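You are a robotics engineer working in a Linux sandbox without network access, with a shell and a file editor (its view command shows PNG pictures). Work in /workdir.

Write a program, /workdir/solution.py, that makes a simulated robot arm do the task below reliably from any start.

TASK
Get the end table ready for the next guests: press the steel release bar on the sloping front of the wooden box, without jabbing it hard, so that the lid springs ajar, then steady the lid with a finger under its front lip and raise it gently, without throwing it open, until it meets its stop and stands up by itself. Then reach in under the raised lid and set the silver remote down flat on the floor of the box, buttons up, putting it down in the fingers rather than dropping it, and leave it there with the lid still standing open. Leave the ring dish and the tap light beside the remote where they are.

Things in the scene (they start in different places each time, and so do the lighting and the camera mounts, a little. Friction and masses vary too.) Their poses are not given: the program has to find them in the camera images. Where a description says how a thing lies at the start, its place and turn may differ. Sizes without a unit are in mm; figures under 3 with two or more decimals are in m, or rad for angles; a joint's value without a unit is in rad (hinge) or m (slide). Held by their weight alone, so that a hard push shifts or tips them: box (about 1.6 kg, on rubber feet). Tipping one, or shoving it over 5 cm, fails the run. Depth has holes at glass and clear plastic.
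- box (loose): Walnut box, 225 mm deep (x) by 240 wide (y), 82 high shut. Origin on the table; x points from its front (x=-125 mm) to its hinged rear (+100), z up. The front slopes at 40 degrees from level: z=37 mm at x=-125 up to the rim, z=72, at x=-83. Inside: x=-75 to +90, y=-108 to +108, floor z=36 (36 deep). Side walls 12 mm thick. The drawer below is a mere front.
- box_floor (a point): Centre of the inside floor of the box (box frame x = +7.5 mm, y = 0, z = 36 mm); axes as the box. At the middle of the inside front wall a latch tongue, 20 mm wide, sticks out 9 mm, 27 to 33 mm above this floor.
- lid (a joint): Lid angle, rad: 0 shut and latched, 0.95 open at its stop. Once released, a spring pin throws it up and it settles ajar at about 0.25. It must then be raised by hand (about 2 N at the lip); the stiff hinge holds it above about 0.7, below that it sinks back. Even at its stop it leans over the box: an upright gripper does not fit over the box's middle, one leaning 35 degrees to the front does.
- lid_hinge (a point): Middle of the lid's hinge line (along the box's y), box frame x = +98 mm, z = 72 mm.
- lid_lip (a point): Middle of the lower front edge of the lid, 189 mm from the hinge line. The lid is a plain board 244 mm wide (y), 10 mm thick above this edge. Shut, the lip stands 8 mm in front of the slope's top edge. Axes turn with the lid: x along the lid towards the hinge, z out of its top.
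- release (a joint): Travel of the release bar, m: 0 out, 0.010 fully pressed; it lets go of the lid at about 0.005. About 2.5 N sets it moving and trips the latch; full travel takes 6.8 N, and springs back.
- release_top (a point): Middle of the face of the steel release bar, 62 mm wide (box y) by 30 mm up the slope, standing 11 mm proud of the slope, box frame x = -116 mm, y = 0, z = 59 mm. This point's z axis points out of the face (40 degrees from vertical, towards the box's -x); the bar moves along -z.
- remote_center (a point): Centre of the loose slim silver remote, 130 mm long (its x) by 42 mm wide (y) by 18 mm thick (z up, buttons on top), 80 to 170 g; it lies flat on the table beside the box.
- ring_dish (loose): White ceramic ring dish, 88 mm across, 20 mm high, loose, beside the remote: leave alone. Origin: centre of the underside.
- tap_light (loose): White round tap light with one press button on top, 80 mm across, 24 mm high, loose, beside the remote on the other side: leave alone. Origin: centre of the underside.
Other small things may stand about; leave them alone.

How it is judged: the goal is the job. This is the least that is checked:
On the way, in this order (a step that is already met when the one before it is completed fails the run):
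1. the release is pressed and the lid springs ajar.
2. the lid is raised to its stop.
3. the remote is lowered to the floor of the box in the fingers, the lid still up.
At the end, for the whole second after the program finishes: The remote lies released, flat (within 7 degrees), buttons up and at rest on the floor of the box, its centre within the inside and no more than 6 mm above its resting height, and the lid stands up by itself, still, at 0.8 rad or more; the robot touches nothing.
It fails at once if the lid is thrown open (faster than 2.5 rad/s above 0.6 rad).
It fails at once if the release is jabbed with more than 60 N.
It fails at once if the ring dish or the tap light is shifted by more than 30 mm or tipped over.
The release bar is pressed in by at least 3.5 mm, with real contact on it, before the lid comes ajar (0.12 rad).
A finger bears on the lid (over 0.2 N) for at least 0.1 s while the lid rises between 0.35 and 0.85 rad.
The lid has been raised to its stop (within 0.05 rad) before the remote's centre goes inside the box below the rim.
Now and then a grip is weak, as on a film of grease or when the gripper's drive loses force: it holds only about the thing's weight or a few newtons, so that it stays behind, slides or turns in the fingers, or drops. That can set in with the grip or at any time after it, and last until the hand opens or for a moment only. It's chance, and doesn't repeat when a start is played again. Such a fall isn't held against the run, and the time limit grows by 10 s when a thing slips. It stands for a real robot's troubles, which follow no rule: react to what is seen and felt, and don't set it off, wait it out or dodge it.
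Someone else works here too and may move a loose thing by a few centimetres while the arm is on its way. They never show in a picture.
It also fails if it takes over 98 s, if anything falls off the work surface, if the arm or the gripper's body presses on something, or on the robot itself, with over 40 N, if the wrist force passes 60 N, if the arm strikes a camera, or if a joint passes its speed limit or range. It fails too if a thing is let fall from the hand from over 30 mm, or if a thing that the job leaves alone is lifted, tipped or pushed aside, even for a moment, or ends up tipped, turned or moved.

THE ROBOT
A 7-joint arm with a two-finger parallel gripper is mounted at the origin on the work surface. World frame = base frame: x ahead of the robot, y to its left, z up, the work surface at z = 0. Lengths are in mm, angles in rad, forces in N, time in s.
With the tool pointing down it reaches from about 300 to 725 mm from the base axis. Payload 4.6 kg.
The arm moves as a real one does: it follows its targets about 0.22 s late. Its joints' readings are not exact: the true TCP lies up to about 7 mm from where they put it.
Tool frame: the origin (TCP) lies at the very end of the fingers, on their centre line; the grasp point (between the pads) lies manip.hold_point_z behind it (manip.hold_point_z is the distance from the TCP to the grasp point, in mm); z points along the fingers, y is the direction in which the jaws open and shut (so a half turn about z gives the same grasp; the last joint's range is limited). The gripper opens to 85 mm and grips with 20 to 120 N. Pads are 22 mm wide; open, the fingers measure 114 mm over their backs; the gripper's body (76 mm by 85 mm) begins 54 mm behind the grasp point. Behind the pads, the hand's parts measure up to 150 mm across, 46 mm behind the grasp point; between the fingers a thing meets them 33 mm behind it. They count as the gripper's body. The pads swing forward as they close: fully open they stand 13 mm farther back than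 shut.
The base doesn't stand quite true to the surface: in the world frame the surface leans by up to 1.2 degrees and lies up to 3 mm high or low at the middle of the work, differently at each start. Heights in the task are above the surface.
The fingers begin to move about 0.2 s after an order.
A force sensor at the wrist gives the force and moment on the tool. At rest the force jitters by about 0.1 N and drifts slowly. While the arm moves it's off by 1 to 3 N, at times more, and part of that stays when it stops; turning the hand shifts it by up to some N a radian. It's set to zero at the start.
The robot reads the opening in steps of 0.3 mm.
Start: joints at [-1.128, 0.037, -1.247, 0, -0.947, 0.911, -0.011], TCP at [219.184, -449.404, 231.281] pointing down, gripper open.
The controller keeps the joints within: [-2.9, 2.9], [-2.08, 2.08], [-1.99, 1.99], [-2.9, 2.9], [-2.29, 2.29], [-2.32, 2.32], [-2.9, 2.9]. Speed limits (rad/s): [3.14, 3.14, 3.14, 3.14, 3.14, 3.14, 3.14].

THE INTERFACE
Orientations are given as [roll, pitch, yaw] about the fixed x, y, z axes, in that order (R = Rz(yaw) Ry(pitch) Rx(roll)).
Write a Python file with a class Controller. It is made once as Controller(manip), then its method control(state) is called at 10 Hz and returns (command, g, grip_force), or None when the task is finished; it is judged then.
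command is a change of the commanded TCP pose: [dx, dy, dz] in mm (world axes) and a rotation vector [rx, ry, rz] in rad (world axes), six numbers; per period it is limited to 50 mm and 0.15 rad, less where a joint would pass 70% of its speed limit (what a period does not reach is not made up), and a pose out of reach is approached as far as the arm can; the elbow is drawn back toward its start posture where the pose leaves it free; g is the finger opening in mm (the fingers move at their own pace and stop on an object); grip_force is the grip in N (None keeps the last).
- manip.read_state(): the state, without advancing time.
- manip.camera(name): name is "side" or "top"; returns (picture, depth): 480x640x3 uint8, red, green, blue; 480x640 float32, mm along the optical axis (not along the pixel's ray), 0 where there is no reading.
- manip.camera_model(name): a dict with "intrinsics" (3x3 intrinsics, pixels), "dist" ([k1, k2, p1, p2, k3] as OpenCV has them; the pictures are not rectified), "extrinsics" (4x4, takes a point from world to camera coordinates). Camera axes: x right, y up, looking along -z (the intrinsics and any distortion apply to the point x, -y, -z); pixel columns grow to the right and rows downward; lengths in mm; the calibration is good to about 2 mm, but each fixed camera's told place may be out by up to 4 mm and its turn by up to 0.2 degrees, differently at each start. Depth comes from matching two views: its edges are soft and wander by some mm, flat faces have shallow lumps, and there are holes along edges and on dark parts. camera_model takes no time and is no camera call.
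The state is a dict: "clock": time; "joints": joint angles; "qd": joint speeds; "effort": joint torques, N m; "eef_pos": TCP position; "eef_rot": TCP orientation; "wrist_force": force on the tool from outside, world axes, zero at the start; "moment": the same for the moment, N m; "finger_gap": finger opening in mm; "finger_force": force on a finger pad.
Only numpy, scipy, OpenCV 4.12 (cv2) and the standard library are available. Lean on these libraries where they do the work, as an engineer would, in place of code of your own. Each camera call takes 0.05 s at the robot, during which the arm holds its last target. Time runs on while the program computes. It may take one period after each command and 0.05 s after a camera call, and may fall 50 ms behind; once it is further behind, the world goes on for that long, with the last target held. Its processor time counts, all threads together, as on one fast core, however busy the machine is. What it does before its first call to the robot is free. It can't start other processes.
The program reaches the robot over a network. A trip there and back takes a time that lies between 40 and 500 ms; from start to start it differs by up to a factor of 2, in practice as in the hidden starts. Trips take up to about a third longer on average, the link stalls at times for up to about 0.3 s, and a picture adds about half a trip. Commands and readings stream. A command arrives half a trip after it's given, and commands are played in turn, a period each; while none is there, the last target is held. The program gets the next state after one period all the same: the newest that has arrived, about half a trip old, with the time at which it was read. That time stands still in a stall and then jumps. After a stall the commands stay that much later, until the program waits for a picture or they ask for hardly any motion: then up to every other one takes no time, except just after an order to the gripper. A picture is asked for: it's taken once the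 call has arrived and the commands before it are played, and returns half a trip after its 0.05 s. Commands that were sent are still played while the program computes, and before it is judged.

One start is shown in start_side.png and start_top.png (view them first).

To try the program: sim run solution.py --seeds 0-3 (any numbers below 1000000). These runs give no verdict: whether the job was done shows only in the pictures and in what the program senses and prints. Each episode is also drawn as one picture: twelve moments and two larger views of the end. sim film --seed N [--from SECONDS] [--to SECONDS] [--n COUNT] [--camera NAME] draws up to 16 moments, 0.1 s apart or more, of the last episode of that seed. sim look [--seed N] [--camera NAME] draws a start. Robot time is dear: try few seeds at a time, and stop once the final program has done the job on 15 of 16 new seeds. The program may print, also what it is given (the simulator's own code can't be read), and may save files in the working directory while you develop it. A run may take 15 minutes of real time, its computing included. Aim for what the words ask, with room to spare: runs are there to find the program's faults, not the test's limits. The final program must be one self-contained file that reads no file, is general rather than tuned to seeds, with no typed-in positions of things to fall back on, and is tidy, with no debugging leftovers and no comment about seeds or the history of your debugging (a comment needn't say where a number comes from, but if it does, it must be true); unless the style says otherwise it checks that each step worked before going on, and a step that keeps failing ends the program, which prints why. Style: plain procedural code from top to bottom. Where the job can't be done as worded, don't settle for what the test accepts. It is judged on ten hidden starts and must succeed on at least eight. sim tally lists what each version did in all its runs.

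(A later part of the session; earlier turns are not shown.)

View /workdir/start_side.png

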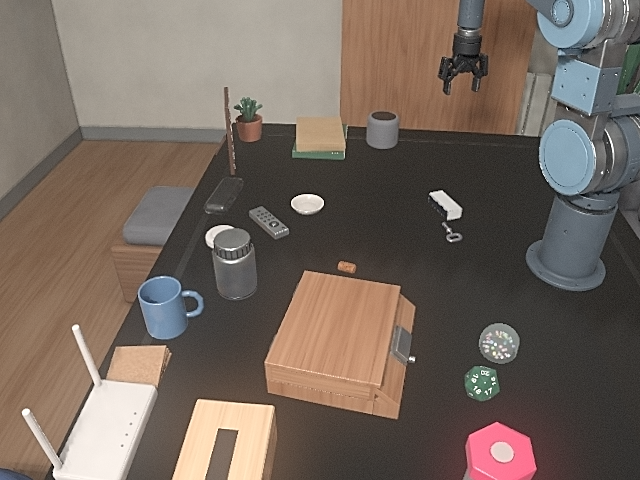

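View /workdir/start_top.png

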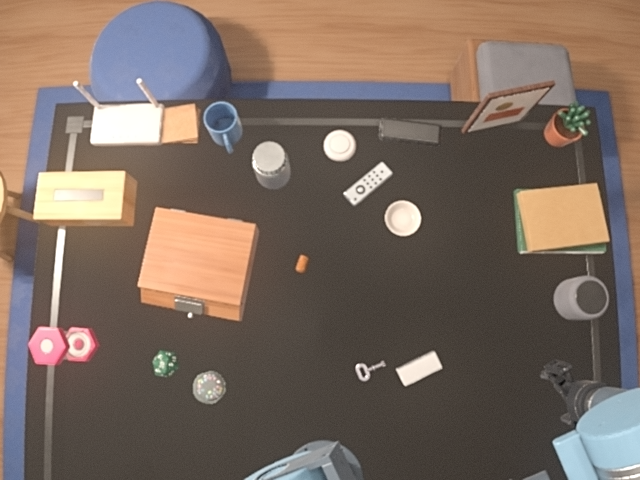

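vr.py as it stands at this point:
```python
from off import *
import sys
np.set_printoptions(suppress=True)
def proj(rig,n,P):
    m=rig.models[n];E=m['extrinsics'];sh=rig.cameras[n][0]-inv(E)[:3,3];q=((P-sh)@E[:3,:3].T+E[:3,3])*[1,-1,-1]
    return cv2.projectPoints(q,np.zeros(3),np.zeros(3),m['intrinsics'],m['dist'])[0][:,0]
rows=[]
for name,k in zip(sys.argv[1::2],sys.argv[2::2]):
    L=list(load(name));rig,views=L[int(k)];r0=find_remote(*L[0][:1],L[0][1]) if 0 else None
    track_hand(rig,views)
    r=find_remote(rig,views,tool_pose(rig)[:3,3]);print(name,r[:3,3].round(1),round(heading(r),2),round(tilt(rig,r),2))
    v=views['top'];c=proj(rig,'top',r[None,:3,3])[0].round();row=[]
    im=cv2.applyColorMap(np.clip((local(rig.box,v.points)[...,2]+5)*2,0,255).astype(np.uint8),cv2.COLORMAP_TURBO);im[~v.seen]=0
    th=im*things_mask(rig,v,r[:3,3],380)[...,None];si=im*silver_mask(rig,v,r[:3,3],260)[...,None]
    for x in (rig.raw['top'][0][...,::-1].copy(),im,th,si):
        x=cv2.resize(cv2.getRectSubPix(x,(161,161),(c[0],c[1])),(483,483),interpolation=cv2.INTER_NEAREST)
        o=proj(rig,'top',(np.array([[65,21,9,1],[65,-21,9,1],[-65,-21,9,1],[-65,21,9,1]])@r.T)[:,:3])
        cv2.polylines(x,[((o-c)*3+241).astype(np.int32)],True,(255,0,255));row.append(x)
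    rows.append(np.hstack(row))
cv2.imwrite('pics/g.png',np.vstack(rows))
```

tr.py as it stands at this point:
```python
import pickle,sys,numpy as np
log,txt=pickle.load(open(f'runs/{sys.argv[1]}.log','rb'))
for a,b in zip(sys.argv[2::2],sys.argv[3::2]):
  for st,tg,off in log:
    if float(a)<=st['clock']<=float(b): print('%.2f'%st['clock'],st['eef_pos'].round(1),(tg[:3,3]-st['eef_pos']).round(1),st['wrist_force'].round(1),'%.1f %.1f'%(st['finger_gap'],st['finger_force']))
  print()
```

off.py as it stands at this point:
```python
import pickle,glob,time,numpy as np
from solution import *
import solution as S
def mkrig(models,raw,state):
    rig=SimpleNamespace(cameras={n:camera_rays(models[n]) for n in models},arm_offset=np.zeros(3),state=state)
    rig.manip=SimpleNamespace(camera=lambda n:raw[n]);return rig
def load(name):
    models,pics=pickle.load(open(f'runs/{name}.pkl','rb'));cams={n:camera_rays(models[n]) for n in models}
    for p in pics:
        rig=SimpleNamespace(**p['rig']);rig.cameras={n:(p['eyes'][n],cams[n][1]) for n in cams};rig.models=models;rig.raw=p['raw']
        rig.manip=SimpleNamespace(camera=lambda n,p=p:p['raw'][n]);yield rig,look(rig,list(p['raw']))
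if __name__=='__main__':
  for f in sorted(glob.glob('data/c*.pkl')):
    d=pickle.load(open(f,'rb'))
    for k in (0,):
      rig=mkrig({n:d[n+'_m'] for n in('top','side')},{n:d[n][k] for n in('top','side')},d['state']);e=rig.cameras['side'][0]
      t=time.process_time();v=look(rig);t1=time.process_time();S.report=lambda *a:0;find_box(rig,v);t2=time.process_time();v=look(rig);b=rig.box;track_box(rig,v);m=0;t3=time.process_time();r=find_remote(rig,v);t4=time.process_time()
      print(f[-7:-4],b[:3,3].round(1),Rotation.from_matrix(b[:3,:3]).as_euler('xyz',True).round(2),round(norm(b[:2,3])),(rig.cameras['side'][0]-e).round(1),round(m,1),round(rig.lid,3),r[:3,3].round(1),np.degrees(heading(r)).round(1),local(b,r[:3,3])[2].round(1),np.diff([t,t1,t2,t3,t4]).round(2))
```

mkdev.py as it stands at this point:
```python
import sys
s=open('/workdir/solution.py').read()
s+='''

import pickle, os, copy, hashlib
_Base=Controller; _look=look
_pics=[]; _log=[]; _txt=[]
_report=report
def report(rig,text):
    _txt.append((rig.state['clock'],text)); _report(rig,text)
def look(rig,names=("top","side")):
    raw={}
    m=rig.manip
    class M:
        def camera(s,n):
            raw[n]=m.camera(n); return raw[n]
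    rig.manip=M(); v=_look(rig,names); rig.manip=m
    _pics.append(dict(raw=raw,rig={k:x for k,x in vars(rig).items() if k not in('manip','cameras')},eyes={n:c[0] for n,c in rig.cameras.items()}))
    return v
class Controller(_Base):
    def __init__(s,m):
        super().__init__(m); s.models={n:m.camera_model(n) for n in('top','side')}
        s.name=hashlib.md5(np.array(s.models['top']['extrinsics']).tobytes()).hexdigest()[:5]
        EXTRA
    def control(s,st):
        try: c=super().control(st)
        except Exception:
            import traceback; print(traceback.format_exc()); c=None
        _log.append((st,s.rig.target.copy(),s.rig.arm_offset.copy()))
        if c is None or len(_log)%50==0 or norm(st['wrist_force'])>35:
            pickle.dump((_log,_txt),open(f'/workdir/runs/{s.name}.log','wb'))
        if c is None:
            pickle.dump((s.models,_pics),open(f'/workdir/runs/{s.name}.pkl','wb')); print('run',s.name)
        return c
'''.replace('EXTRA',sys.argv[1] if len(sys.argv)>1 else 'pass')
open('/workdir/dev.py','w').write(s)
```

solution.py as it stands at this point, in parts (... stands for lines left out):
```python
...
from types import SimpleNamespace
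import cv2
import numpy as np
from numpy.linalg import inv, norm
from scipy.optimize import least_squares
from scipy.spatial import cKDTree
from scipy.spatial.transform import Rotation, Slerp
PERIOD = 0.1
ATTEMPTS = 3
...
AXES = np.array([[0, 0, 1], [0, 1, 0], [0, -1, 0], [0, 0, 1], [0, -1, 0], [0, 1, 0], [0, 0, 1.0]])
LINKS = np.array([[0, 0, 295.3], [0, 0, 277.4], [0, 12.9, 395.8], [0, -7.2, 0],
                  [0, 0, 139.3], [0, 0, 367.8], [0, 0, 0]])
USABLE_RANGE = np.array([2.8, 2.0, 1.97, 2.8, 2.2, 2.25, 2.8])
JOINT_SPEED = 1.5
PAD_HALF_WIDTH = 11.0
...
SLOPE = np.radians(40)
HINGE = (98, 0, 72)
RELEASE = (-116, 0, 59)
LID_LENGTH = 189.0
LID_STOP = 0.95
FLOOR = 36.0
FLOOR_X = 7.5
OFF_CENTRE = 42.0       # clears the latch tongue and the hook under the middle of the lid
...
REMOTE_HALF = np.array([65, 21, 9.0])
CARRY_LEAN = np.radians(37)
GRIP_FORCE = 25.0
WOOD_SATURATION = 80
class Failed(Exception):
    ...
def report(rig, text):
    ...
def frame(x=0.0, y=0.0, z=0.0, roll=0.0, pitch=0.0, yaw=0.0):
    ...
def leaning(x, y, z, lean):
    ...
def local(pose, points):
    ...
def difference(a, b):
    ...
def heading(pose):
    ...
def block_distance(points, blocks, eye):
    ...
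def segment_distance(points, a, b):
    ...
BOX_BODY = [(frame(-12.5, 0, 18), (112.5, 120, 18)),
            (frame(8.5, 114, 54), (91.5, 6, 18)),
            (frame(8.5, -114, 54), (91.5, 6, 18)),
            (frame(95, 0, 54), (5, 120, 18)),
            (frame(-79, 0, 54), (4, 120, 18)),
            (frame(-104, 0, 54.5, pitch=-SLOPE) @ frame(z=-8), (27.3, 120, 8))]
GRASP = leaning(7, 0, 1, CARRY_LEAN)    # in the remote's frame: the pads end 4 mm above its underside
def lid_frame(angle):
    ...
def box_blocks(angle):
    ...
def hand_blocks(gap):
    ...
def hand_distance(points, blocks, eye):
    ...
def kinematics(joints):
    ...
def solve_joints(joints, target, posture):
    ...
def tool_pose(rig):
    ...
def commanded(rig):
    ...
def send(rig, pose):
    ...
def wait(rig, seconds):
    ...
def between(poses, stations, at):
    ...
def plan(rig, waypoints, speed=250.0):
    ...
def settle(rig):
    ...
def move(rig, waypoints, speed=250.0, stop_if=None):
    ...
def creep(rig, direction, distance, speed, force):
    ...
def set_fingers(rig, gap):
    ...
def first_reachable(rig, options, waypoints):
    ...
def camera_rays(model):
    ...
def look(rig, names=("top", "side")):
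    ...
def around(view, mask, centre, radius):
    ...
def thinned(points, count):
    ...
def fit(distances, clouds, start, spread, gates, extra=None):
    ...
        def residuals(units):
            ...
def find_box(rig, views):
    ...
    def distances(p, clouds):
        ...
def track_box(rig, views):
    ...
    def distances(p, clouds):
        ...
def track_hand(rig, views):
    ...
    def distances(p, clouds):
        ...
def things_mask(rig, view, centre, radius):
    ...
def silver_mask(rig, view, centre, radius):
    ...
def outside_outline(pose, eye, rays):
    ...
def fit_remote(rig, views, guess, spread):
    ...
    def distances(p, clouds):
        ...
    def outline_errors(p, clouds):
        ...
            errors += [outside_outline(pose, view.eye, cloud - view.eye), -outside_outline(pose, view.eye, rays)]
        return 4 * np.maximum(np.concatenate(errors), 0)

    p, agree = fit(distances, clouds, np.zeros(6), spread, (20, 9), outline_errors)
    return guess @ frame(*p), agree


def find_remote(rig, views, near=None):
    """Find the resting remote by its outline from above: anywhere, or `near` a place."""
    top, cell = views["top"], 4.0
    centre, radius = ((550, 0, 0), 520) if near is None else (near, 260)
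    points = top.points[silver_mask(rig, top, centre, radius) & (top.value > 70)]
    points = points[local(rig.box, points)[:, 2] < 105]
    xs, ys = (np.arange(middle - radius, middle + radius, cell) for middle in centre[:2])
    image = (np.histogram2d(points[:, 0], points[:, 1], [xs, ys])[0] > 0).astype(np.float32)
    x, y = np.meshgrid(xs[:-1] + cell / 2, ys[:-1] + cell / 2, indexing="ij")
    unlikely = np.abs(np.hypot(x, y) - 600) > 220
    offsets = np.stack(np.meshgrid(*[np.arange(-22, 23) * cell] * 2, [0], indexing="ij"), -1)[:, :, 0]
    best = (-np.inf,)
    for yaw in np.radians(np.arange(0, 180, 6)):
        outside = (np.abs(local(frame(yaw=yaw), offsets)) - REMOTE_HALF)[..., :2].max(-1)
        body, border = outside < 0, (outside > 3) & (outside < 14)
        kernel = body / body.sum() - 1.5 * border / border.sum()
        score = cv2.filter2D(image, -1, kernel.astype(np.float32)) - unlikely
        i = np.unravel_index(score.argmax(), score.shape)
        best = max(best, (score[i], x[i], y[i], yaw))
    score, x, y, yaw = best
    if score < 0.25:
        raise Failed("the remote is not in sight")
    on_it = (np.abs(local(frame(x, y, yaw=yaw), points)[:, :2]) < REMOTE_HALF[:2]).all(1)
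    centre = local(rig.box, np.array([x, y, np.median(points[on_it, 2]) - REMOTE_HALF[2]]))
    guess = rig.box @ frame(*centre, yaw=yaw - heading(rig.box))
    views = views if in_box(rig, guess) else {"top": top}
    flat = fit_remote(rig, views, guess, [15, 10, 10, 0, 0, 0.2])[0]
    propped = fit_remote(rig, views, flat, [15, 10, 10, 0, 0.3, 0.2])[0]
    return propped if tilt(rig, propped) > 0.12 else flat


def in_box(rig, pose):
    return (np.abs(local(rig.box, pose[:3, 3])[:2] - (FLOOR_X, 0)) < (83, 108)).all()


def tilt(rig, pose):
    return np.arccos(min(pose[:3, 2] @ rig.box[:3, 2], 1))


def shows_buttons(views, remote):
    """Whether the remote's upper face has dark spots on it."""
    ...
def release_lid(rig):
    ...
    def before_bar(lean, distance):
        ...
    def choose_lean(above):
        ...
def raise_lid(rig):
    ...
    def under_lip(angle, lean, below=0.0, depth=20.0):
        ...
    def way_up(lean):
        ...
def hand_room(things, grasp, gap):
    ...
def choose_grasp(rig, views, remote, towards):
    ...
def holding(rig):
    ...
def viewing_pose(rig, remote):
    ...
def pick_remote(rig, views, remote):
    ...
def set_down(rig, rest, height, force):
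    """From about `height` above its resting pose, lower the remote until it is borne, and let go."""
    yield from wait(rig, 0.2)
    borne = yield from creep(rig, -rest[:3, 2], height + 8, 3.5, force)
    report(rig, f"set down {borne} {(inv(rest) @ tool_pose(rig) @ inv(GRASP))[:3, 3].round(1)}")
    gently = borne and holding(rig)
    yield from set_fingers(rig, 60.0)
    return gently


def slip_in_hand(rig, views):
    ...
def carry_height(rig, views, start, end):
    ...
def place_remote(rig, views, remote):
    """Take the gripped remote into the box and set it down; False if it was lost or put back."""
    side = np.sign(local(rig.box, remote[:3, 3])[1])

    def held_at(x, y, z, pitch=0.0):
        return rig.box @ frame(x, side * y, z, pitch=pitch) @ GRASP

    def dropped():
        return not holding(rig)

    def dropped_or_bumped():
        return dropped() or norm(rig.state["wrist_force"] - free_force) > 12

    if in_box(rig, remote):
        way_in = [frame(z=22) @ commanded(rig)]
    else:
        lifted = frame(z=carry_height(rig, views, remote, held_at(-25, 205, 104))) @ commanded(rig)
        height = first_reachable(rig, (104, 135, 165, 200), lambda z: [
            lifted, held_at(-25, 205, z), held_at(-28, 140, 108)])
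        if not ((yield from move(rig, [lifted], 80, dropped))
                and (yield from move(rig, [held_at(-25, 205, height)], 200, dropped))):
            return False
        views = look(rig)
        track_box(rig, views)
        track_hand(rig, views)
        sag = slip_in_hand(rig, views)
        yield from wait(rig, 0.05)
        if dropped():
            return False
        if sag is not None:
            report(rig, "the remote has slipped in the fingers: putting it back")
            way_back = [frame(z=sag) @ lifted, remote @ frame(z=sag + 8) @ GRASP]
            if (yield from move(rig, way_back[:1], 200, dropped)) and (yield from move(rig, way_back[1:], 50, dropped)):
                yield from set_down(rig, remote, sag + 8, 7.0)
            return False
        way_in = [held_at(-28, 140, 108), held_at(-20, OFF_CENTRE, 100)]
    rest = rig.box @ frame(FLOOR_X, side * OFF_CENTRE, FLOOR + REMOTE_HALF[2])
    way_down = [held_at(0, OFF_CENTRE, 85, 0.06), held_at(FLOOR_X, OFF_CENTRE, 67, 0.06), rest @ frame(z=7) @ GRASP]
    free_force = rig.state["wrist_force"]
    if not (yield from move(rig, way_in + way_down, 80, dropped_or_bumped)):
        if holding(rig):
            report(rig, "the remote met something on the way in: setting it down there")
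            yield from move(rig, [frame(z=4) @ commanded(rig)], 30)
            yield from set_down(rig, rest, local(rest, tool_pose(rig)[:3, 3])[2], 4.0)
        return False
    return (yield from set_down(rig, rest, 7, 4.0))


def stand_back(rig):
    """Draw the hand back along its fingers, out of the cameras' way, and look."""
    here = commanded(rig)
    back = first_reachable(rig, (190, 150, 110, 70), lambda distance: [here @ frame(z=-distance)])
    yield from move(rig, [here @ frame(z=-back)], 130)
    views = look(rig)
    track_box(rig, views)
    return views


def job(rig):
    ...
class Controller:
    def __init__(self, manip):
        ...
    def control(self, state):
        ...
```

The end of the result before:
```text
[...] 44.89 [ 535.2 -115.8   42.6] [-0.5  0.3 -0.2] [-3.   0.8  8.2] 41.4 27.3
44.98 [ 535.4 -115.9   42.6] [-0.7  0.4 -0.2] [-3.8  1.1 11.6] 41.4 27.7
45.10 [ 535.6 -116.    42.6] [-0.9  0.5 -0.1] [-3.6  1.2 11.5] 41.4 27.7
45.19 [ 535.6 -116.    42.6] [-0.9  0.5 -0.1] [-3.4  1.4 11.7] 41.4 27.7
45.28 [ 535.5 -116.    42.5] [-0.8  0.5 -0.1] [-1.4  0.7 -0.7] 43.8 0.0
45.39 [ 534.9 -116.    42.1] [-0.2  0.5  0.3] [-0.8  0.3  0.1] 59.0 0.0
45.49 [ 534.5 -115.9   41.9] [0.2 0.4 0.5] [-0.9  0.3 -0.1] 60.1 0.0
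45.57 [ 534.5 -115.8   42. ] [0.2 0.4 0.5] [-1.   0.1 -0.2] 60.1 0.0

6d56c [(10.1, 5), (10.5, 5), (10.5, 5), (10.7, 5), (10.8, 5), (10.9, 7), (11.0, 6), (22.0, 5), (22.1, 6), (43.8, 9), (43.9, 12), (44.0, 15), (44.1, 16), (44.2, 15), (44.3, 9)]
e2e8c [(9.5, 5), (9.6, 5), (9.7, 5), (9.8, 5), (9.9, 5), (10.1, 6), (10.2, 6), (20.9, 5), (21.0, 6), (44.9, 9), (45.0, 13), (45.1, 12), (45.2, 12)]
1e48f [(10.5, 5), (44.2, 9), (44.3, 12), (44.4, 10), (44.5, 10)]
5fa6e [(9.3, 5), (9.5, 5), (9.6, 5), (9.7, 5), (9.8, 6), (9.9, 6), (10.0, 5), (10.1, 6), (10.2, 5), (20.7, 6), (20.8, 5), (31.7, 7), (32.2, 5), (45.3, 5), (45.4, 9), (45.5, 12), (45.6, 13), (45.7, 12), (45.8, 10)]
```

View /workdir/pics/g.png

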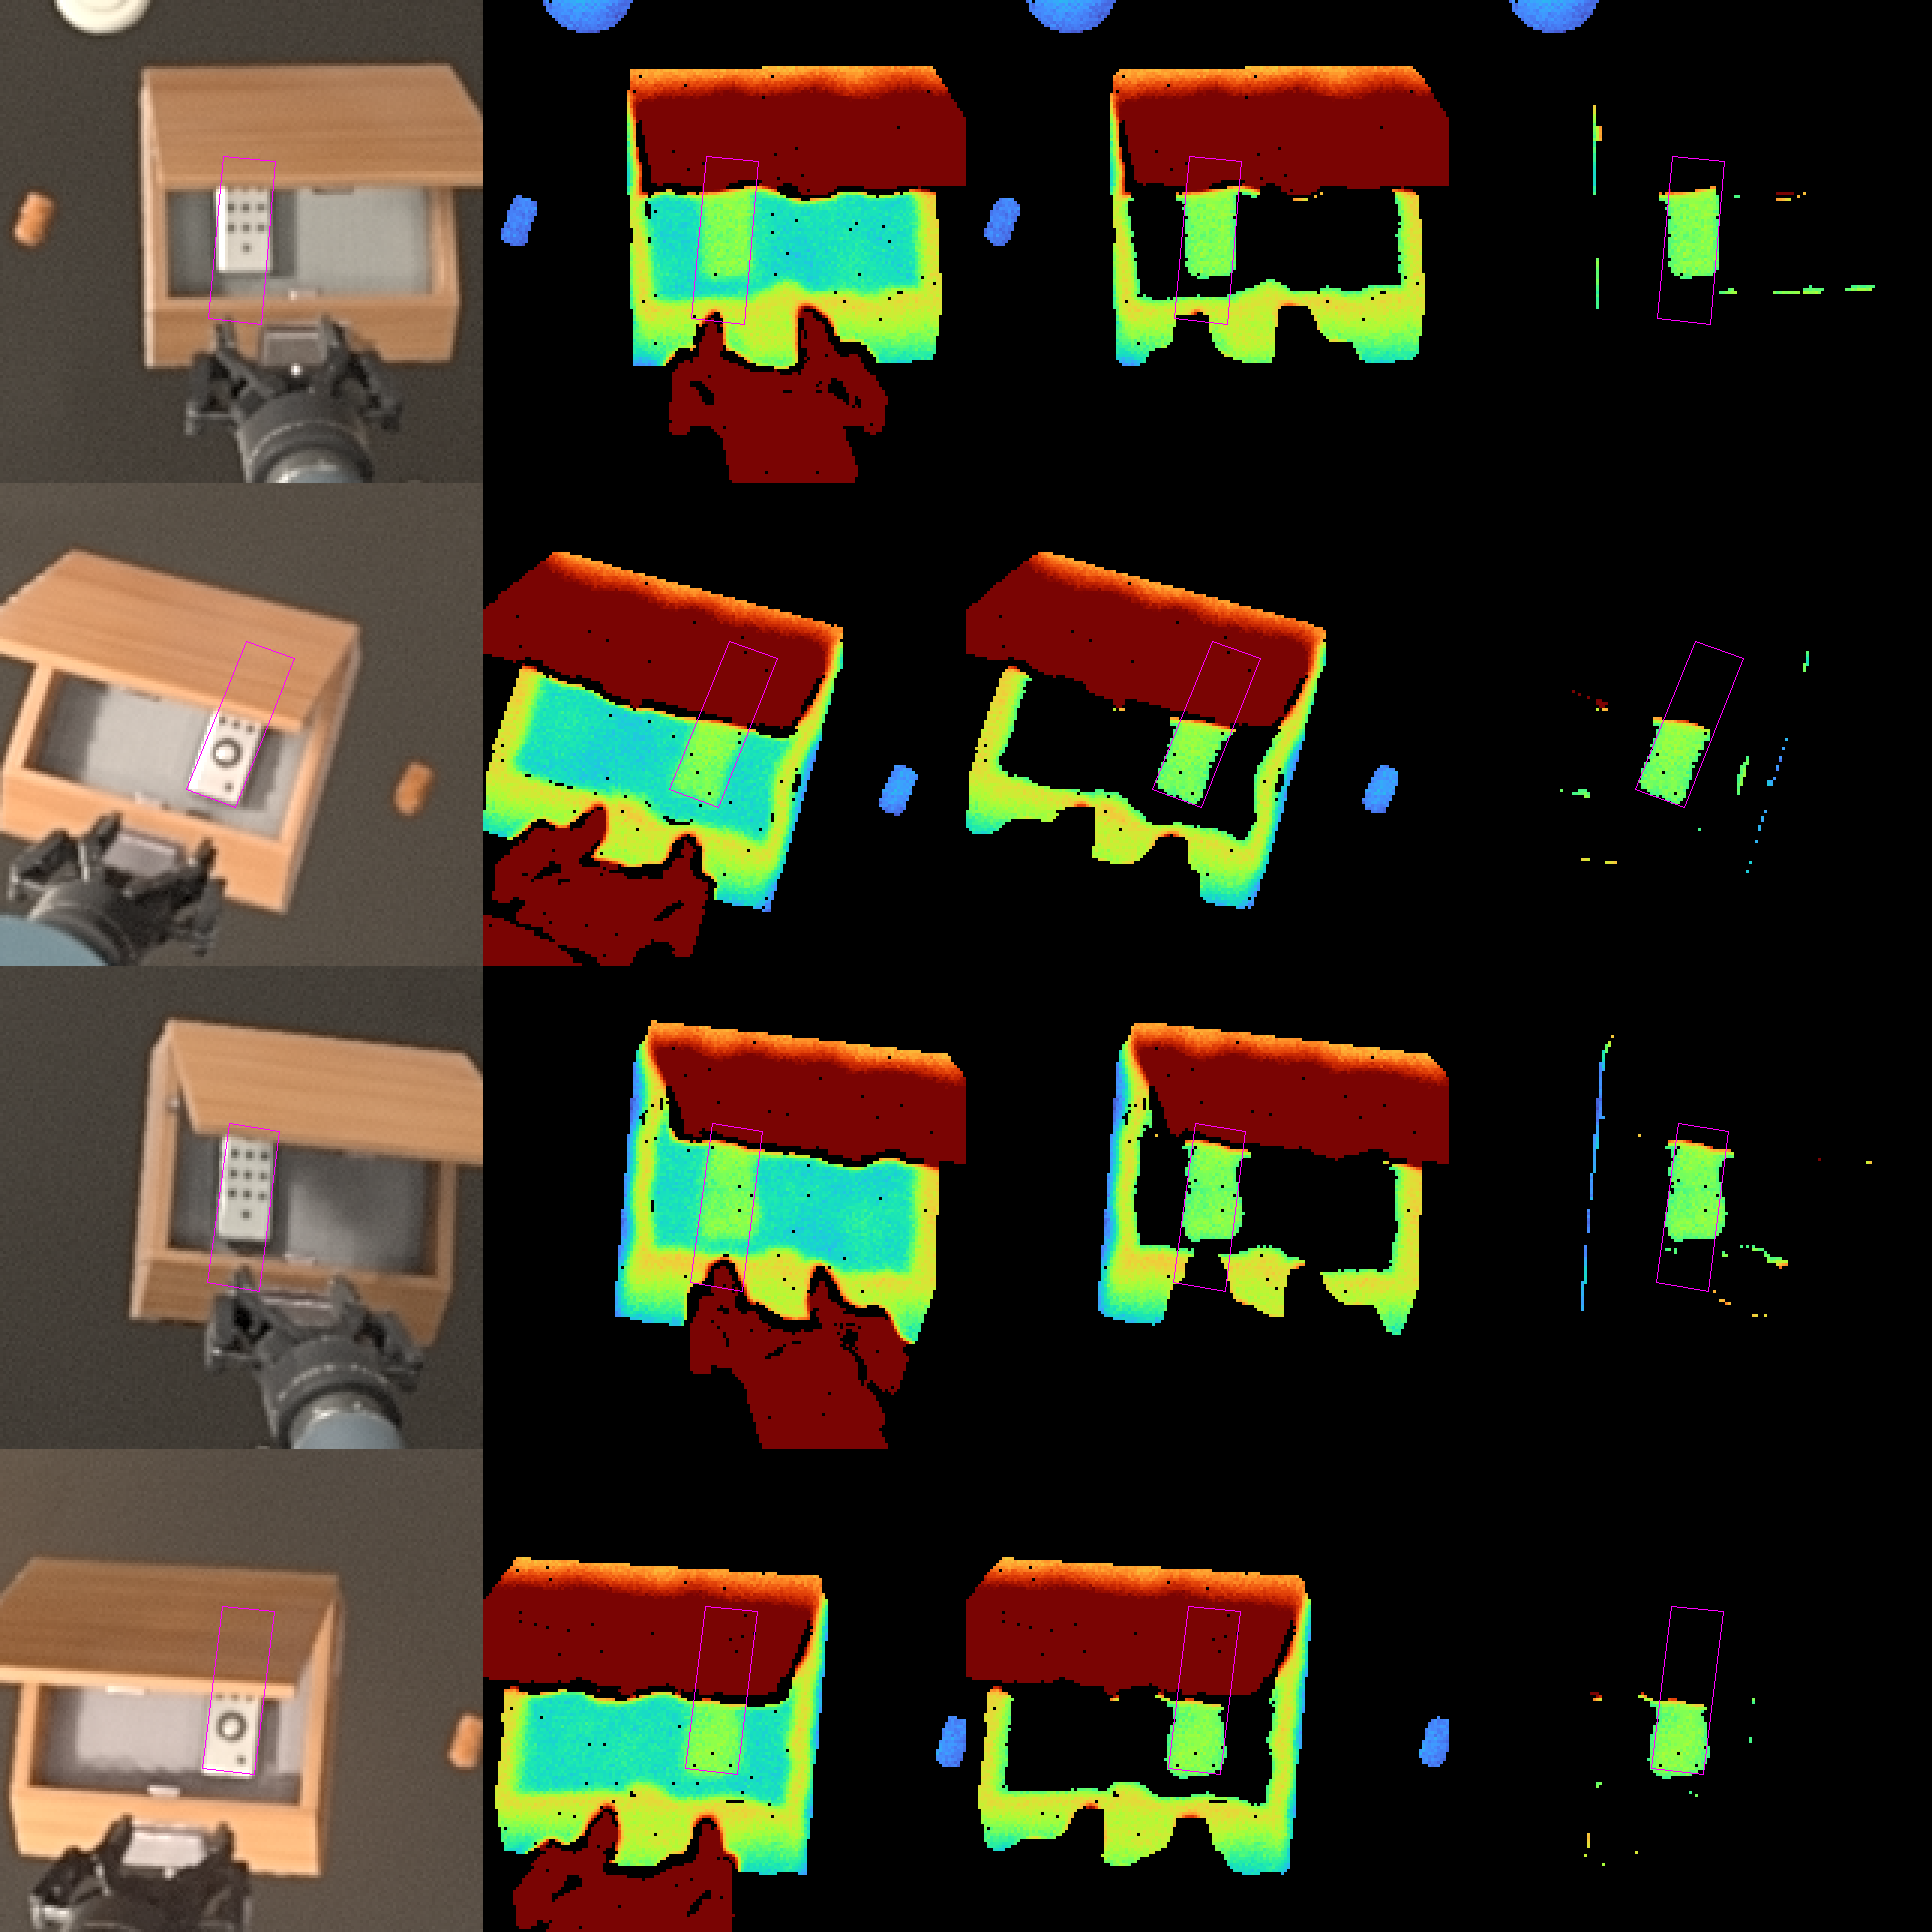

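```bash
cd /workdir; python3 - <<'E'
s=open('solution.py').read()
def rep(a,b):
    global s
    assert s.count(a)==1,a
    s=s.replace(a,b)
def span(a,b,new):
    global s
    i=s.index(a);j=s.index(b,i) if b else len(s)
    s=s[:i]+new+s[j:]
span("def find_remote","def in_box",'''def find_remote(rig, views, near=None):
    """Find the resting remote by its outline from above: anywhere, or `near` a place."""
    top, cell = views["top"], 4.0
    centre, radius = ((550, 0, 0), 520) if near is None else (near, 260)
    places = local(rig.box, top.points)
    low = top.seen & (places[..., 2] < 105)
    silver = low & silver_mask(rig, top, centre, radius) & (top.value > 70)
    bare_box = low & ~silver & (np.abs(places[..., :2] - (-12.5, 0)) < (112, 120)).all(-1)
    edges = [np.arange(middle - radius, middle + radius, cell) for middle in centre[:2]]
    filled, empty = ((np.histogram2d(*top.points[mask][:, :2].T, edges)[0] > 0).astype(np.float32)
                     for mask in (silver, bare_box))
    x, y = np.meshgrid(*[edge[:-1] + cell / 2 for edge in edges], indexing="ij")
    out_of_reach = np.abs(np.hypot(x, y) - 600) > 220
    offsets = np.stack(np.meshgrid(*[np.arange(-22, 23) * cell] * 2, [0], indexing="ij"), -1)[:, :, 0]
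    best = (-np.inf,)
    for yaw in np.radians(np.arange(0, 180, 6)):
        outside = (np.abs(local(frame(yaw=yaw), offsets)) - REMOTE_HALF)[..., :2].max(-1)
        body, border = ((part / part.sum()).astype(np.float32) for part in (outside < 0, np.abs(outside - 8.5) < 5.5))
        score = cv2.filter2D(filled, -1, body - 1.5 * border) - cv2.filter2D(empty, -1, body / 2) - out_of_reach
        i = np.unravel_index(score.argmax(), score.shape)
        best = max(best, (score[i], x[i], y[i], yaw))
    score, x, y, yaw = best
    print("score", round(score, 2))
    if score < 0.15:
        raise Failed("the remote is not in sight")
    points = top.points[silver]
    on_it = (np.abs(local(frame(x, y, yaw=yaw), points)[:, :2]) < REMOTE_HALF[:2]).all(1)
    centre = local(rig.box, np.array([x, y, np.median(points[on_it, 2]) - REMOTE_HALF[2]]))
    guess = rig.box @ frame(*centre, yaw=yaw - heading(rig.box))
    views = views if in_box(rig, guess) else {"top": top}
    flat = fit_remote(rig, views, guess, [15, 10, 10, 0, 0, 0.2])[0]
    propped = fit_remote(rig, views, flat, [15, 10, 10, 0, 0.3, 0.2])[0]
    return propped if tilt(rig, propped) > 0.12 else flat


''')
rep("height + 8, 3.5, force","height + 8, 3.0, force")
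rep("rest @ frame(z=7) @ GRASP","rest @ frame(z=10) @ GRASP")
rep("set_down(rig, rest, 7, 4.0)","set_down(rig, rest, 10, 3.5)")
rep("(190, 150, 110, 70)","(235, 190, 150, 110, 70)")
rep("frame(z=-back)], 130)","frame(z=-back)], 150)")
open('solution.py','w').write(s)
s=open('mkdev.py').read()
s=s.replace("        _log.append((st,","""        if c is not None and getattr(s,'drop',None) and s.rig.gap==0 and holding(s.rig) and st['finger_force']>15:
            p=(inv(s.rig.box)@tool_pose(s.rig)@inv(GRASP))[:3,3]
            if s.drop(p): s.drop=None; s.until=st['clock']+.7; print('injected drop',p.round())
        if c is not None and st['clock']<getattr(s,'until',0): c=(c[0],52.,c[2])
        _log.append((st,""").replace("'/workdir/dev.py'","'/workdir/'+(sys.argv[2] if len(sys.argv)>2 else 'dev.py')")
open('mkdev.py','w').write(s)
E
python3 vr.py e2e8c -1 1e48f -1 5fa6e -1 6d56c -1 930d1 -1 06f31 -1
python3 mkdev.py 's.drop=lambda p: abs(p[1])<60 and p[2]<88' devA.py
python3 mkdev.py 's.drop=lambda p: abs(p[1])<95' devB.py
python3 mkdev.py 'globals()["slip_in_hand"]=(lambda f,n=[0]: lambda r,v: (n.append(1),f(r,v),None if len(n)>2 else 3.0)[2])(slip_in_hand)' devC.py
python3 mkdev.py 's.drop=lambda p: abs(p[1])<330 and p[2]>50' devD.py
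(sim run devA.py --seeds 7; sim run devB.py --seeds 8; sim run devC.py --seeds 9; sim run devD.py --seeds 10)
```

```text
score 0.42
e2e8c [ 531.6 -115.6   41.7] -0.01 0.0
score 0.41
1e48f [543.4 196.6  41.1] 2.89 0.0
score 0.47
5fa6e [ 529.3 -250.1   29.9] 2.97 0.0
score 0.39
6d56c [539.9 234.9  49.8] -0.08 0.0
score 0.35
930d1 [ 598.5 -195.2   40. ] 0.1 0.0
score 0.48
06f31 [229.  371.5  50. ] -3.05 0.0
seed 7: ran (48.12 s, 3.91 s of it while the program computed)
  peaks (forces smoothed over 0.04 s; joint_speed as a share of its limit): {'wrist_N': 22.82, 'joint_speed': 0.46}
  printed:
      0.0 s  box at [ 553. -243.    0.], turned 353.4 deg
    score 0.95
     11.2 s  pressed the release, lid at 0.24 rad
     20.0 s  lid on the finger at 0.863 rad felt True
     21.5 s  the lid stands at 0.942 rad
    score 0.96
    score 0.82
     25.4 s  moved [-1.14  1.03  0.09  0.    0.   -0.01] gap 70.0 offset [-6.2 -3.2  0.1]
     36.6 s  in hand [-0.27 -1.11  4.03  0.    0.11 -0.  ] 605 lid 0.942 offset [-4.  -2.7 -1.9]
    injected drop [-1. 41. 82.]
     41.8 s  set down True [ 2.  -1.7 11.9]
    score 0.5
     45.5 s  the remote lies at (10, 71, 43) in the box's frame, tilted 0.00 rad; the lid is at 0.94 rad
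     45.5 s  the remote was not set down in the box: taking it up again
     45.5 s  giving up: the leaning hand has no room to reach the remote
    run e3756
seed 7 drawn, picture: /workdir/pics/film_25_7.png
1 run
seed 8: ran (67.85 s, 3.59 s of it while the program computed)
  peaks (forces smoothed over 0.04 s; joint_speed as a share of its limit): {'wrist_N': 16.28, 'joint_speed': 0.49}; upsets: ['box was moved 16 mm at 5.7 s']
  printed:
      0.0 s  box at [461. 338.   1.], turned 6.9 deg
    score 0.98
     13.4 s  pressed the release, lid at 0.24 rad
     23.1 s  lid on the finger at 0.862 rad felt True
     24.7 s  the lid stands at 0.948 rad
    score 0.97
    score 0.77
     29.6 s  moved [-0.96  1.37 -0.08 -0.    0.   -0.01] gap 70.0 offset [-2.6 -1.2 -4.4]
     41.0 s  in hand [-1.36 -2.03 -3.87  0.    0.03  0.  ] 639 lid 0.949 offset [-1.8 -0.8 -0.9]
    injected drop [-24. -91. 104.]
    score 0.48
     47.6 s  the remote lies at (-13, -62, 64) in the box's frame, tilted 0.24 rad; the lid is at 0.95 rad
     47.6 s  the remote was not set down in the box: taking it up again
     61.7 s  set down True [ 0.4 -0.   2.1]
    score 0.4
     65.2 s  the remote lies at (7, -51, 45) in the box's frame, tilted 0.00 rad; the lid is at 0.95 rad
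     65.2 s  done
    run 2c7f8
seed 8 drawn, picture: /workdir/pics/film_26_8.png
1 run
seed 9: ran (81.08 s, 5.55 s of it while the program computed)
  peaks (forces smoothed over 0.04 s; joint_speed as a share of its limit): {'wrist_N': 11.33, 'joint_speed': 0.43}; upsets: ['box was moved 22 mm at 4.5 s']
  printed:
      0.2 s  box at [ 533. -204.    2.], turned 6.5 deg
    score 0.94
     11.9 s  pressed the release, lid at 0.24 rad
     21.1 s  lid on the finger at 0.857 rad felt True
     22.8 s  the lid stands at 0.941 rad
    score 0.96
    score 0.78
     26.9 s  moved [-1.25 -0.89 -0.27  0.    0.    0.01] gap 70.0 offset [ 1.6  1.7 -2.3]
     37.4 s  in hand [-0.68 -1.24  2.64  0.    0.08 -0.  ] 622 lid 0.953 offset [ 2.7  1.9 -1.7]
     38.2 s  the remote has slipped in the fingers: putting it back
     48.7 s  set down True [ 0.5 -0.6  1. ]
    score 0.95
     52.0 s  the remote lies at (157, 316, 7) in the box's frame, tilted 0.00 rad; the lid is at 0.95 rad
     52.0 s  the remote was not set down in the box: taking it up again
    score 0.74
     55.1 s  moved [-0.82 -0.45 -1.08 -0.   -0.   -0.  ] gap 70.0 offset [ 1.   2.  -1.8]
     65.1 s  in hand [ 0.36 -1.23  4.73 -0.    0.09  0.  ] 572 lid 0.952 offset [ 2.   1.2 -3.1]
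     75.0 s  set down True [ 0.6 -0.5 -3.1]
    score 0.46
     78.3 s  the remote lies at (9, 45, 44) in the box's frame, tilted 0.00 rad; the lid is at 0.95 rad
     78.3 s  done
    run 3ed6c
seed 9 drawn, picture: /workdir/pics/film_27_9.png
1 run
seed 10: ran (71.9 s, 6.35 s of it while the program computed)
  peaks (forces smoothed over 0.04 s; joint_speed as a share of its limit): {'wrist_N': 11.14, 'joint_speed': 0.5}
  printed:
      0.2 s  box at [547. 155.   3.], turned 352.2 deg
    score 0.96
     12.6 s  pressed the release, lid at 0.24 rad
     22.8 s  lid on the finger at 0.871 rad felt True
     24.4 s  the lid stands at 0.957 rad
    score 0.94
    score 0.89
     30.3 s  moved [-0.61 -0.44 -0.02 -0.    0.   -0.01] gap 70.0 offset [-2.8  1.1 -4.9]
    injected drop [  16. -328.  137.]
    score 0.95
     43.4 s  the remote lies at (-17, -253, 8) in the box's frame, tilted 0.00 rad; the lid is at 0.97 rad
     43.4 s  the remote was not set down in the box: taking it up again
    score 0.91
     47.1 s  moved [-1.04  0.13 -0.56 -0.    0.   -0.01] gap 70.0 offset [-1.3  3.7 -1.3]
     55.9 s  in hand [ 0.86 -2.05  2.8  -0.    0.02 -0.  ] 564 lid 0.954 offset [-2.5  0.8 -3.9]
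     65.3 s  set down True [ 0.5  0.2 -0.9]
    score 0.42
     68.7 s  the remote lies at (11, -49, 45) in the box's frame, tilted 0.00 rad; the lid is at 0.96 rad
     68.7 s  done
    run 5a94f
seed 10 drawn, picture: /workdir/pics/film_28_10.png
1 run
```

```bash
cd /workdir; sim film --seed 7 --from 39.3 --to 43 --n 8 --camera top; python3 tr.py e3756 39 42.5; python3 vr.py e3756 -1 5a94f 5 2c7f8 -3; python3 - <<'E'
from off import *
L=list(load('5a94f'));rig,v=L[5];track_hand(rig,v);r=find_remote(rig,v,tool_pose(rig)[:3,3]);top=v['top'];m=things_mask(rig,top,r[:3,3],500)
P=top.points[m];B=local(rig.box,P);e=(rig.box@[-25,-205,0,1])[:3]*[1,1,0]
k=(abs(B[:,1])>145)&(B[:,2]<130)&(segment_distance(P*[1,1,0],r[:3,3]*[1,1,0],e)<75);print(k.sum(),B[k&(B[:,2]>35)].round())
E
```

View /workdir/pics/g.png

```text
picture: /workdir/pics/part_0_7.png
39.02 [ 547.8 -106.9  111.8] [  0.1 -33.4  -2.2] [-1.8  1.  -1.4] 41.4 26.0
39.12 [ 547.6 -114.7  111.3] [  0.1 -33.4  -2.4] [-1.8  1.9 -1.4] 41.4 26.0
39.22 [ 547.4 -121.9  110.6] [  0.2 -34.1  -2.6] [-2.1  0.8 -1.1] 41.4 26.0
39.33 [ 547.3 -130.3  109.8] [  0.2 -33.5  -2.6] [-1.9  1.4 -1.4] 41.4 26.0
39.42 [ 547.2 -138.2  109.1] [  0.2 -33.5  -2.6] [-2.1  0.8 -1.1] 41.4 26.0
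39.52 [ 547.1 -145.3  108.4] [  0.1 -34.1  -2.7] [-1.9  0.8 -1.8] 41.4 26.0
39.62 [ 547.  -153.2  107.6] [  0.1 -34.2  -2.7] [-2.5  0.7 -1.6] 41.4 26.0
39.71 [ 546.9 -160.3  106.9] [  0.1 -34.8  -2.8] [-2.6  0.3 -1. ] 41.4 26.0
39.83 [ 546.8 -169.5  106. ] [  4.3 -28.7  -5.3] [-1.9  0.4 -1.2] 41.4 26.0
39.92 [ 546.9 -176.8  105.5] [ 10.5 -21.9  -9.6] [-2.2  0.5 -1. ] 41.4 26.0
40.01 [ 547.  -184.1  105. ] [ 16.6 -15.  -13.8] [-2.4  0.1 -0.8] 41.4 26.0
40.12 [ 548.8 -191.3  103.6] [ 19.7  -8.2 -18.3] [-2.5  0.4 -1.7] 41.4 26.0
40.22 [ 552.  -195.2  101.2] [ 19.5  -4.5 -23.2] [-2.   0.9 -0.9] 41.4 26.0
40.33 [ 556.7 -198.2   96.7] [ 17.8  -1.6 -25.9] [-2.   0.1 -1.1] 41.4 26.0
40.42 [ 561.8 -199.7   91.8] [ 12.9   0.  -26.9] [-2.6 -0.3 -1.3] 41.4 26.0
40.52 [ 566.4 -200.3   85.9] [  8.3   0.7 -25. ] [-1.7  0.4 -1.6] 41.4 26.0
40.62 [ 569.9 -200.1   79.8] [  4.7   0.5 -20.9] [-1.7  0.9 -1.1] 41.4 26.0
40.73 [ 572.7 -200.7   73.1] [  2.    1.1 -14.1] [-2.4  0.2 -1.4] 41.4 26.0
40.82 [ 574.2 -199.2   67.5] [ 0.4 -0.4 -8.5] [-1.6  1.4 -1.7] 41.4 26.0
40.92 [ 575.1 -198.4   63. ] [-0.5 -1.2 -4.1] [-2.2  0.6 -0.5] 51.5 0.0
41.01 [ 575.2 -198.5   61.1] [-0.5 -1.2 -2.1] [-1.7  1.1 -0.4] 52.1 0.0
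41.12 [ 574.9 -199.3   59.8] [-0.2 -0.3 -0.9] [-2.   0.5 -0.2] 52.1 0.0
41.23 [ 574.7 -199.7   59.4] [-0.   0.1 -0.5] [-2.1  0.8 -0.2] 52.1 0.0
41.33 [ 574.7 -199.8   59.3] [-0.1  0.2 -0.6] [-2.2  0.9 -0.1] 52.1 0.0
41.42 [ 574.7 -199.8   59.2] [-0.1  0.2 -0.9] [-2.1  0.6 -0. ] 52.1 0.0
41.52 [ 574.7 -199.8   59.2] [-0.   0.2 -1.1] [-2.   1.  -0.3] 52.1 0.0
41.61 [ 574.7 -199.8   59.1] [-0.   0.2 -1.4] [-2.1  0.6 -0.2] 42.5 0.0
41.70 [ 575.5 -200.8   59.9] [-0.8  1.2 -0.3] [-3.6 -2.3 14.1] 29.1 15.3
41.82 [ 576.5 -201.6   60.9] [-1.8  1.9 -1.3] [-2.7 -3.3 14.1] 11.5 7.3
41.92 [ 576.4 -201.6   60.8] [-1.8  1.9 -1.3] [-2.3 -2.3  9.2] 0.3 4.9
42.02 [ 576.4 -201.6   60.8] [-1.8  1.9 -1.2] [-2.3 -1.9  9.2] 0.0 4.9
42.12 [ 576.4 -201.5   60.8] [-1.7  1.9 -1.3] [-1.2 -1.1  7.6] 0.0 3.9
42.23 [ 576.2 -201.2   60.9] [-1.5  1.6 -1.3] [-1.6 -1.2  6.7] 12.0 3.6
42.33 [ 575.7 -201.    60.5] [-1.1  1.3 -1. ] [-1.8 -0.2  0.8] 27.2 0.7
42.42 [ 575.  -200.4   60. ] [-0.4  0.7 -0.5] [-2.3  0.6 -0.3] 40.9 0.0

score 0.5
e3756 [ 569.9 -174.2   44.9] 2.99 0.0
score 0.9
5a94f [ 540.  -293.7    6. ] 0.96 0.0
score 0.47
2c7f8 [466.  288.1  65.2] -0.0 0.24
score 0.9
1001 []
```

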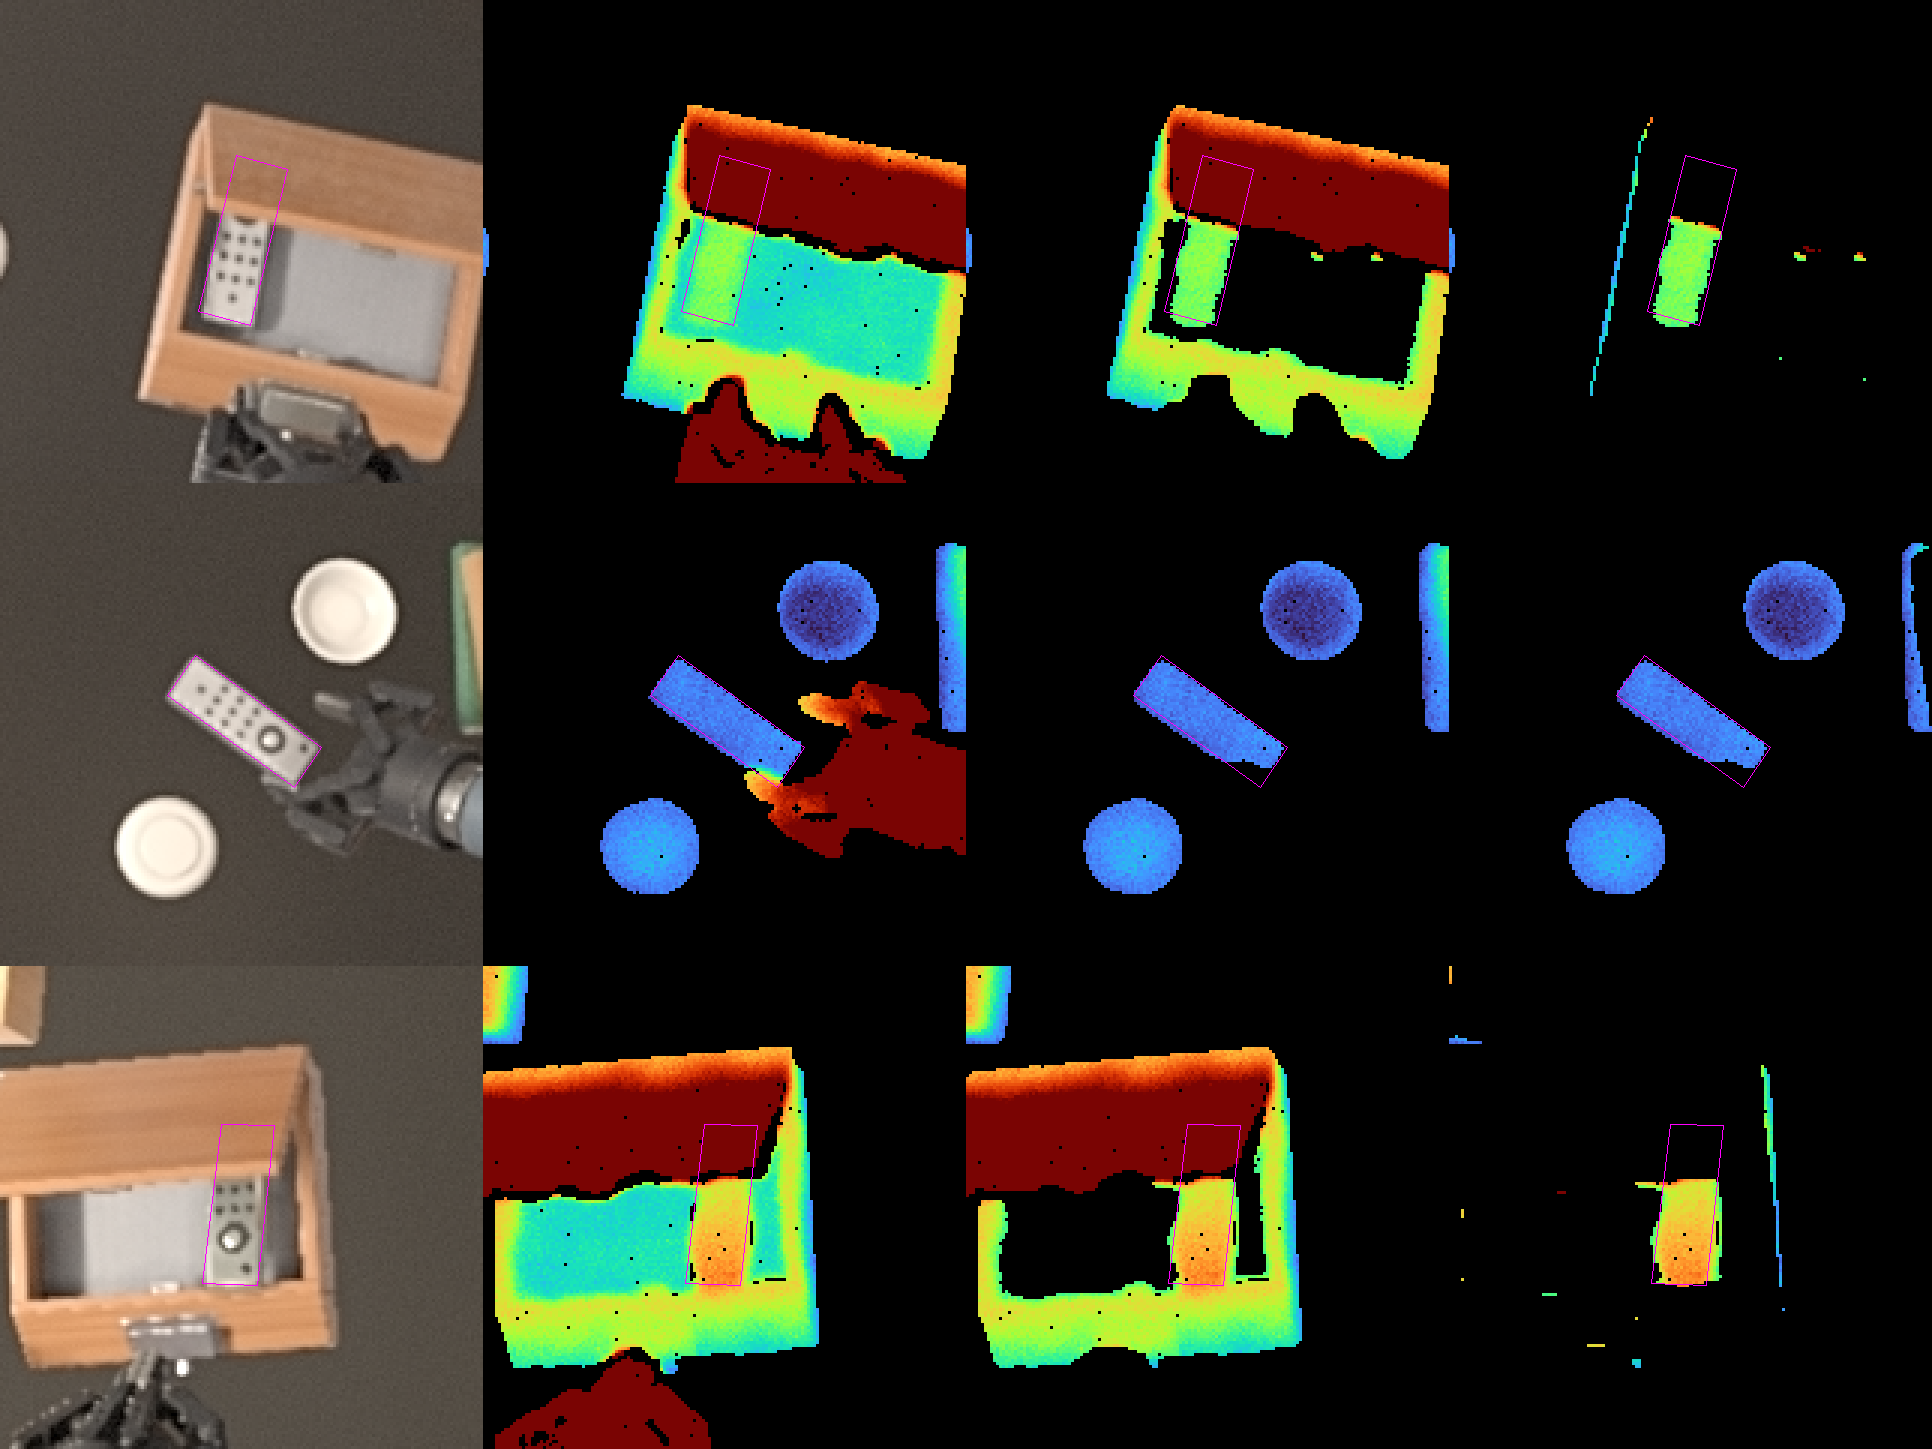

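```bash
cd /workdir; python3 tr.py 5a94f 34.5 40 51 56| awk 'NR%4==0'; python3 - <<'E'
from off import *
L=list(load('5a94f'));rig,v=L[5];track_hand(rig,v);r=find_remote(rig,v,tool_pose(rig)[:3,3]);top=v['top']
e=rig.box@frame(-25,-205,104)@GRASP
print(carry_height(rig,v,r,e))
log,_=pickle.load(open('runs/5a94f.log','rb'))
st,tg,off=[l for l in log if l[0]['clock']>35][0];rig.state=st;rig.target=tg
print(carry_height(rig,v,r,e))
m=things_mask(rig,top,r[:3,3],500);P=top.points[m];B=local(rig.box,P)
k=(abs(B[:,1])>145)&(B[:,2]<130)&(segment_distance(P*[1,1,0],r[:3,3]*[1,1,0],e[:3,3]*[1,1,0])<75);print(k.sum(),len(B[k&(B[:,2]>35)]))
E
```

```text
34.88 [ 546.9 -289.1   12.1] [-0.   0.1 -0.1] [ 2.  -1.1 -0.3] 70.0 0.0
35.27 [ 546.9 -289.1   12. ] [-0.   0.1 -0.1] [ 2.2 -1.3 -0.3] 70.0 0.0
35.68 [ 547.  -289.    12.2] [-0.1  0.1 -0.3] [ 2.5 -1.1  1.9] 41.1 26.6
36.08 [ 547.  -289.    12.2] [-0.1  0.1 11.5] [ 2.3 -0.6  5.1] 41.1 26.8
36.48 [ 546.9 -288.8   18. ] [ 0.  -0.2 37. ] [ 1.9 -1.  -2.5] 41.1 26.3
36.88 [ 547.1 -288.9   46.4] [-0.2 -0.1 39.9] [ 1.5 -0.9 -1.9] 41.1 26.3
37.28 [ 546.9 -289.2   77.6] [-0.   0.2 40. ] [ 1.4 -1.2 -1.4] 41.1 26.3
37.66 [ 547.  -289.1  107. ] [-0.1  0.2 41.9] [ 2.1 -1.2 -2.4] 41.1 26.3
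38.08 [ 547.  -289.1  139.6] [-0.1  0.2 28.9] [ 1.5 -1.5 -2.2] 41.1 26.3
38.48 [ 547.  -289.1  164.8] [-0.1  0.1  3.7] [ 2.1 -1.3 -1.7] 41.1 26.3
38.88 [ 546.7 -289.   168.4] [-4.6 28.  -6.5] [ 1.9 -1.2 -1.6] 41.1 26.3
39.28 [ 544.5 -274.4  165.5] [-15.2  88.1 -21. ] [ 1.3 -2.  -1.9] 41.1 26.3
39.68 [ 534.4 -207.9  152.3] [-15.3  80.8 -21.6] [ 0.7 -1.9 -3. ] 41.1 26.3

51.39 [501.3 -96.3  11.9] [-0.1  0.1 -0.2] [ 1.2 -1.5 -0.2] 70.0 0.0
51.79 [501.3 -96.3  11.8] [-0.   0.1 -0.1] [ 1.  -1.6 -0.2] 70.0 0.0
52.17 [501.3 -96.3  11.8] [-0.   0.1 -0.1] [ 1.3 -1.4 -0.3] 66.5 0.0
52.58 [501.5 -96.3  12. ] [-0.2  0.1 -0.3] [ 0.6 -1.8  2.1] 41.4 26.0
52.99 [501.4 -96.2  12. ] [-0.2  0.  18. ] [ 1.8 -2.   0.9] 41.4 25.9
53.38 [501.2 -96.4  25.8] [ 0.   0.2 31.7] [ 0.8 -1.3 -2.6] 41.4 25.6
53.77 [501.3 -96.3  52. ] [-0.1  0.1 11. ] [ 1.1 -0.5 -1.6] 41.4 25.6
54.19 [501.3 -96.3  62.6] [-0.   1.6  1.9] [ 1.5 -1.3 -1.7] 41.4 25.6
54.59 [501.7 -95.1  64.5] [ 0.1 18.9 18.3] [ 1.3 -1.9 -1.5] 41.4 25.6
54.98 [500.6 -79.7  77. ] [ 1.8 22.8 24.7] [ 1.3 -1.5 -1.2] 41.4 25.6
55.39 [500.  -60.3  95.5] [ 2.6 10.4 13.1] [ 1.2 -1.5 -1.7] 41.4 25.6
55.79 [502.2 -51.2 107.7] [0.4 1.2 0.9] [ 0.7 -1.5 -1.6] 41.4 25.6
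score 0.9
51.52250068467697
156.1876488322254
971 18
```

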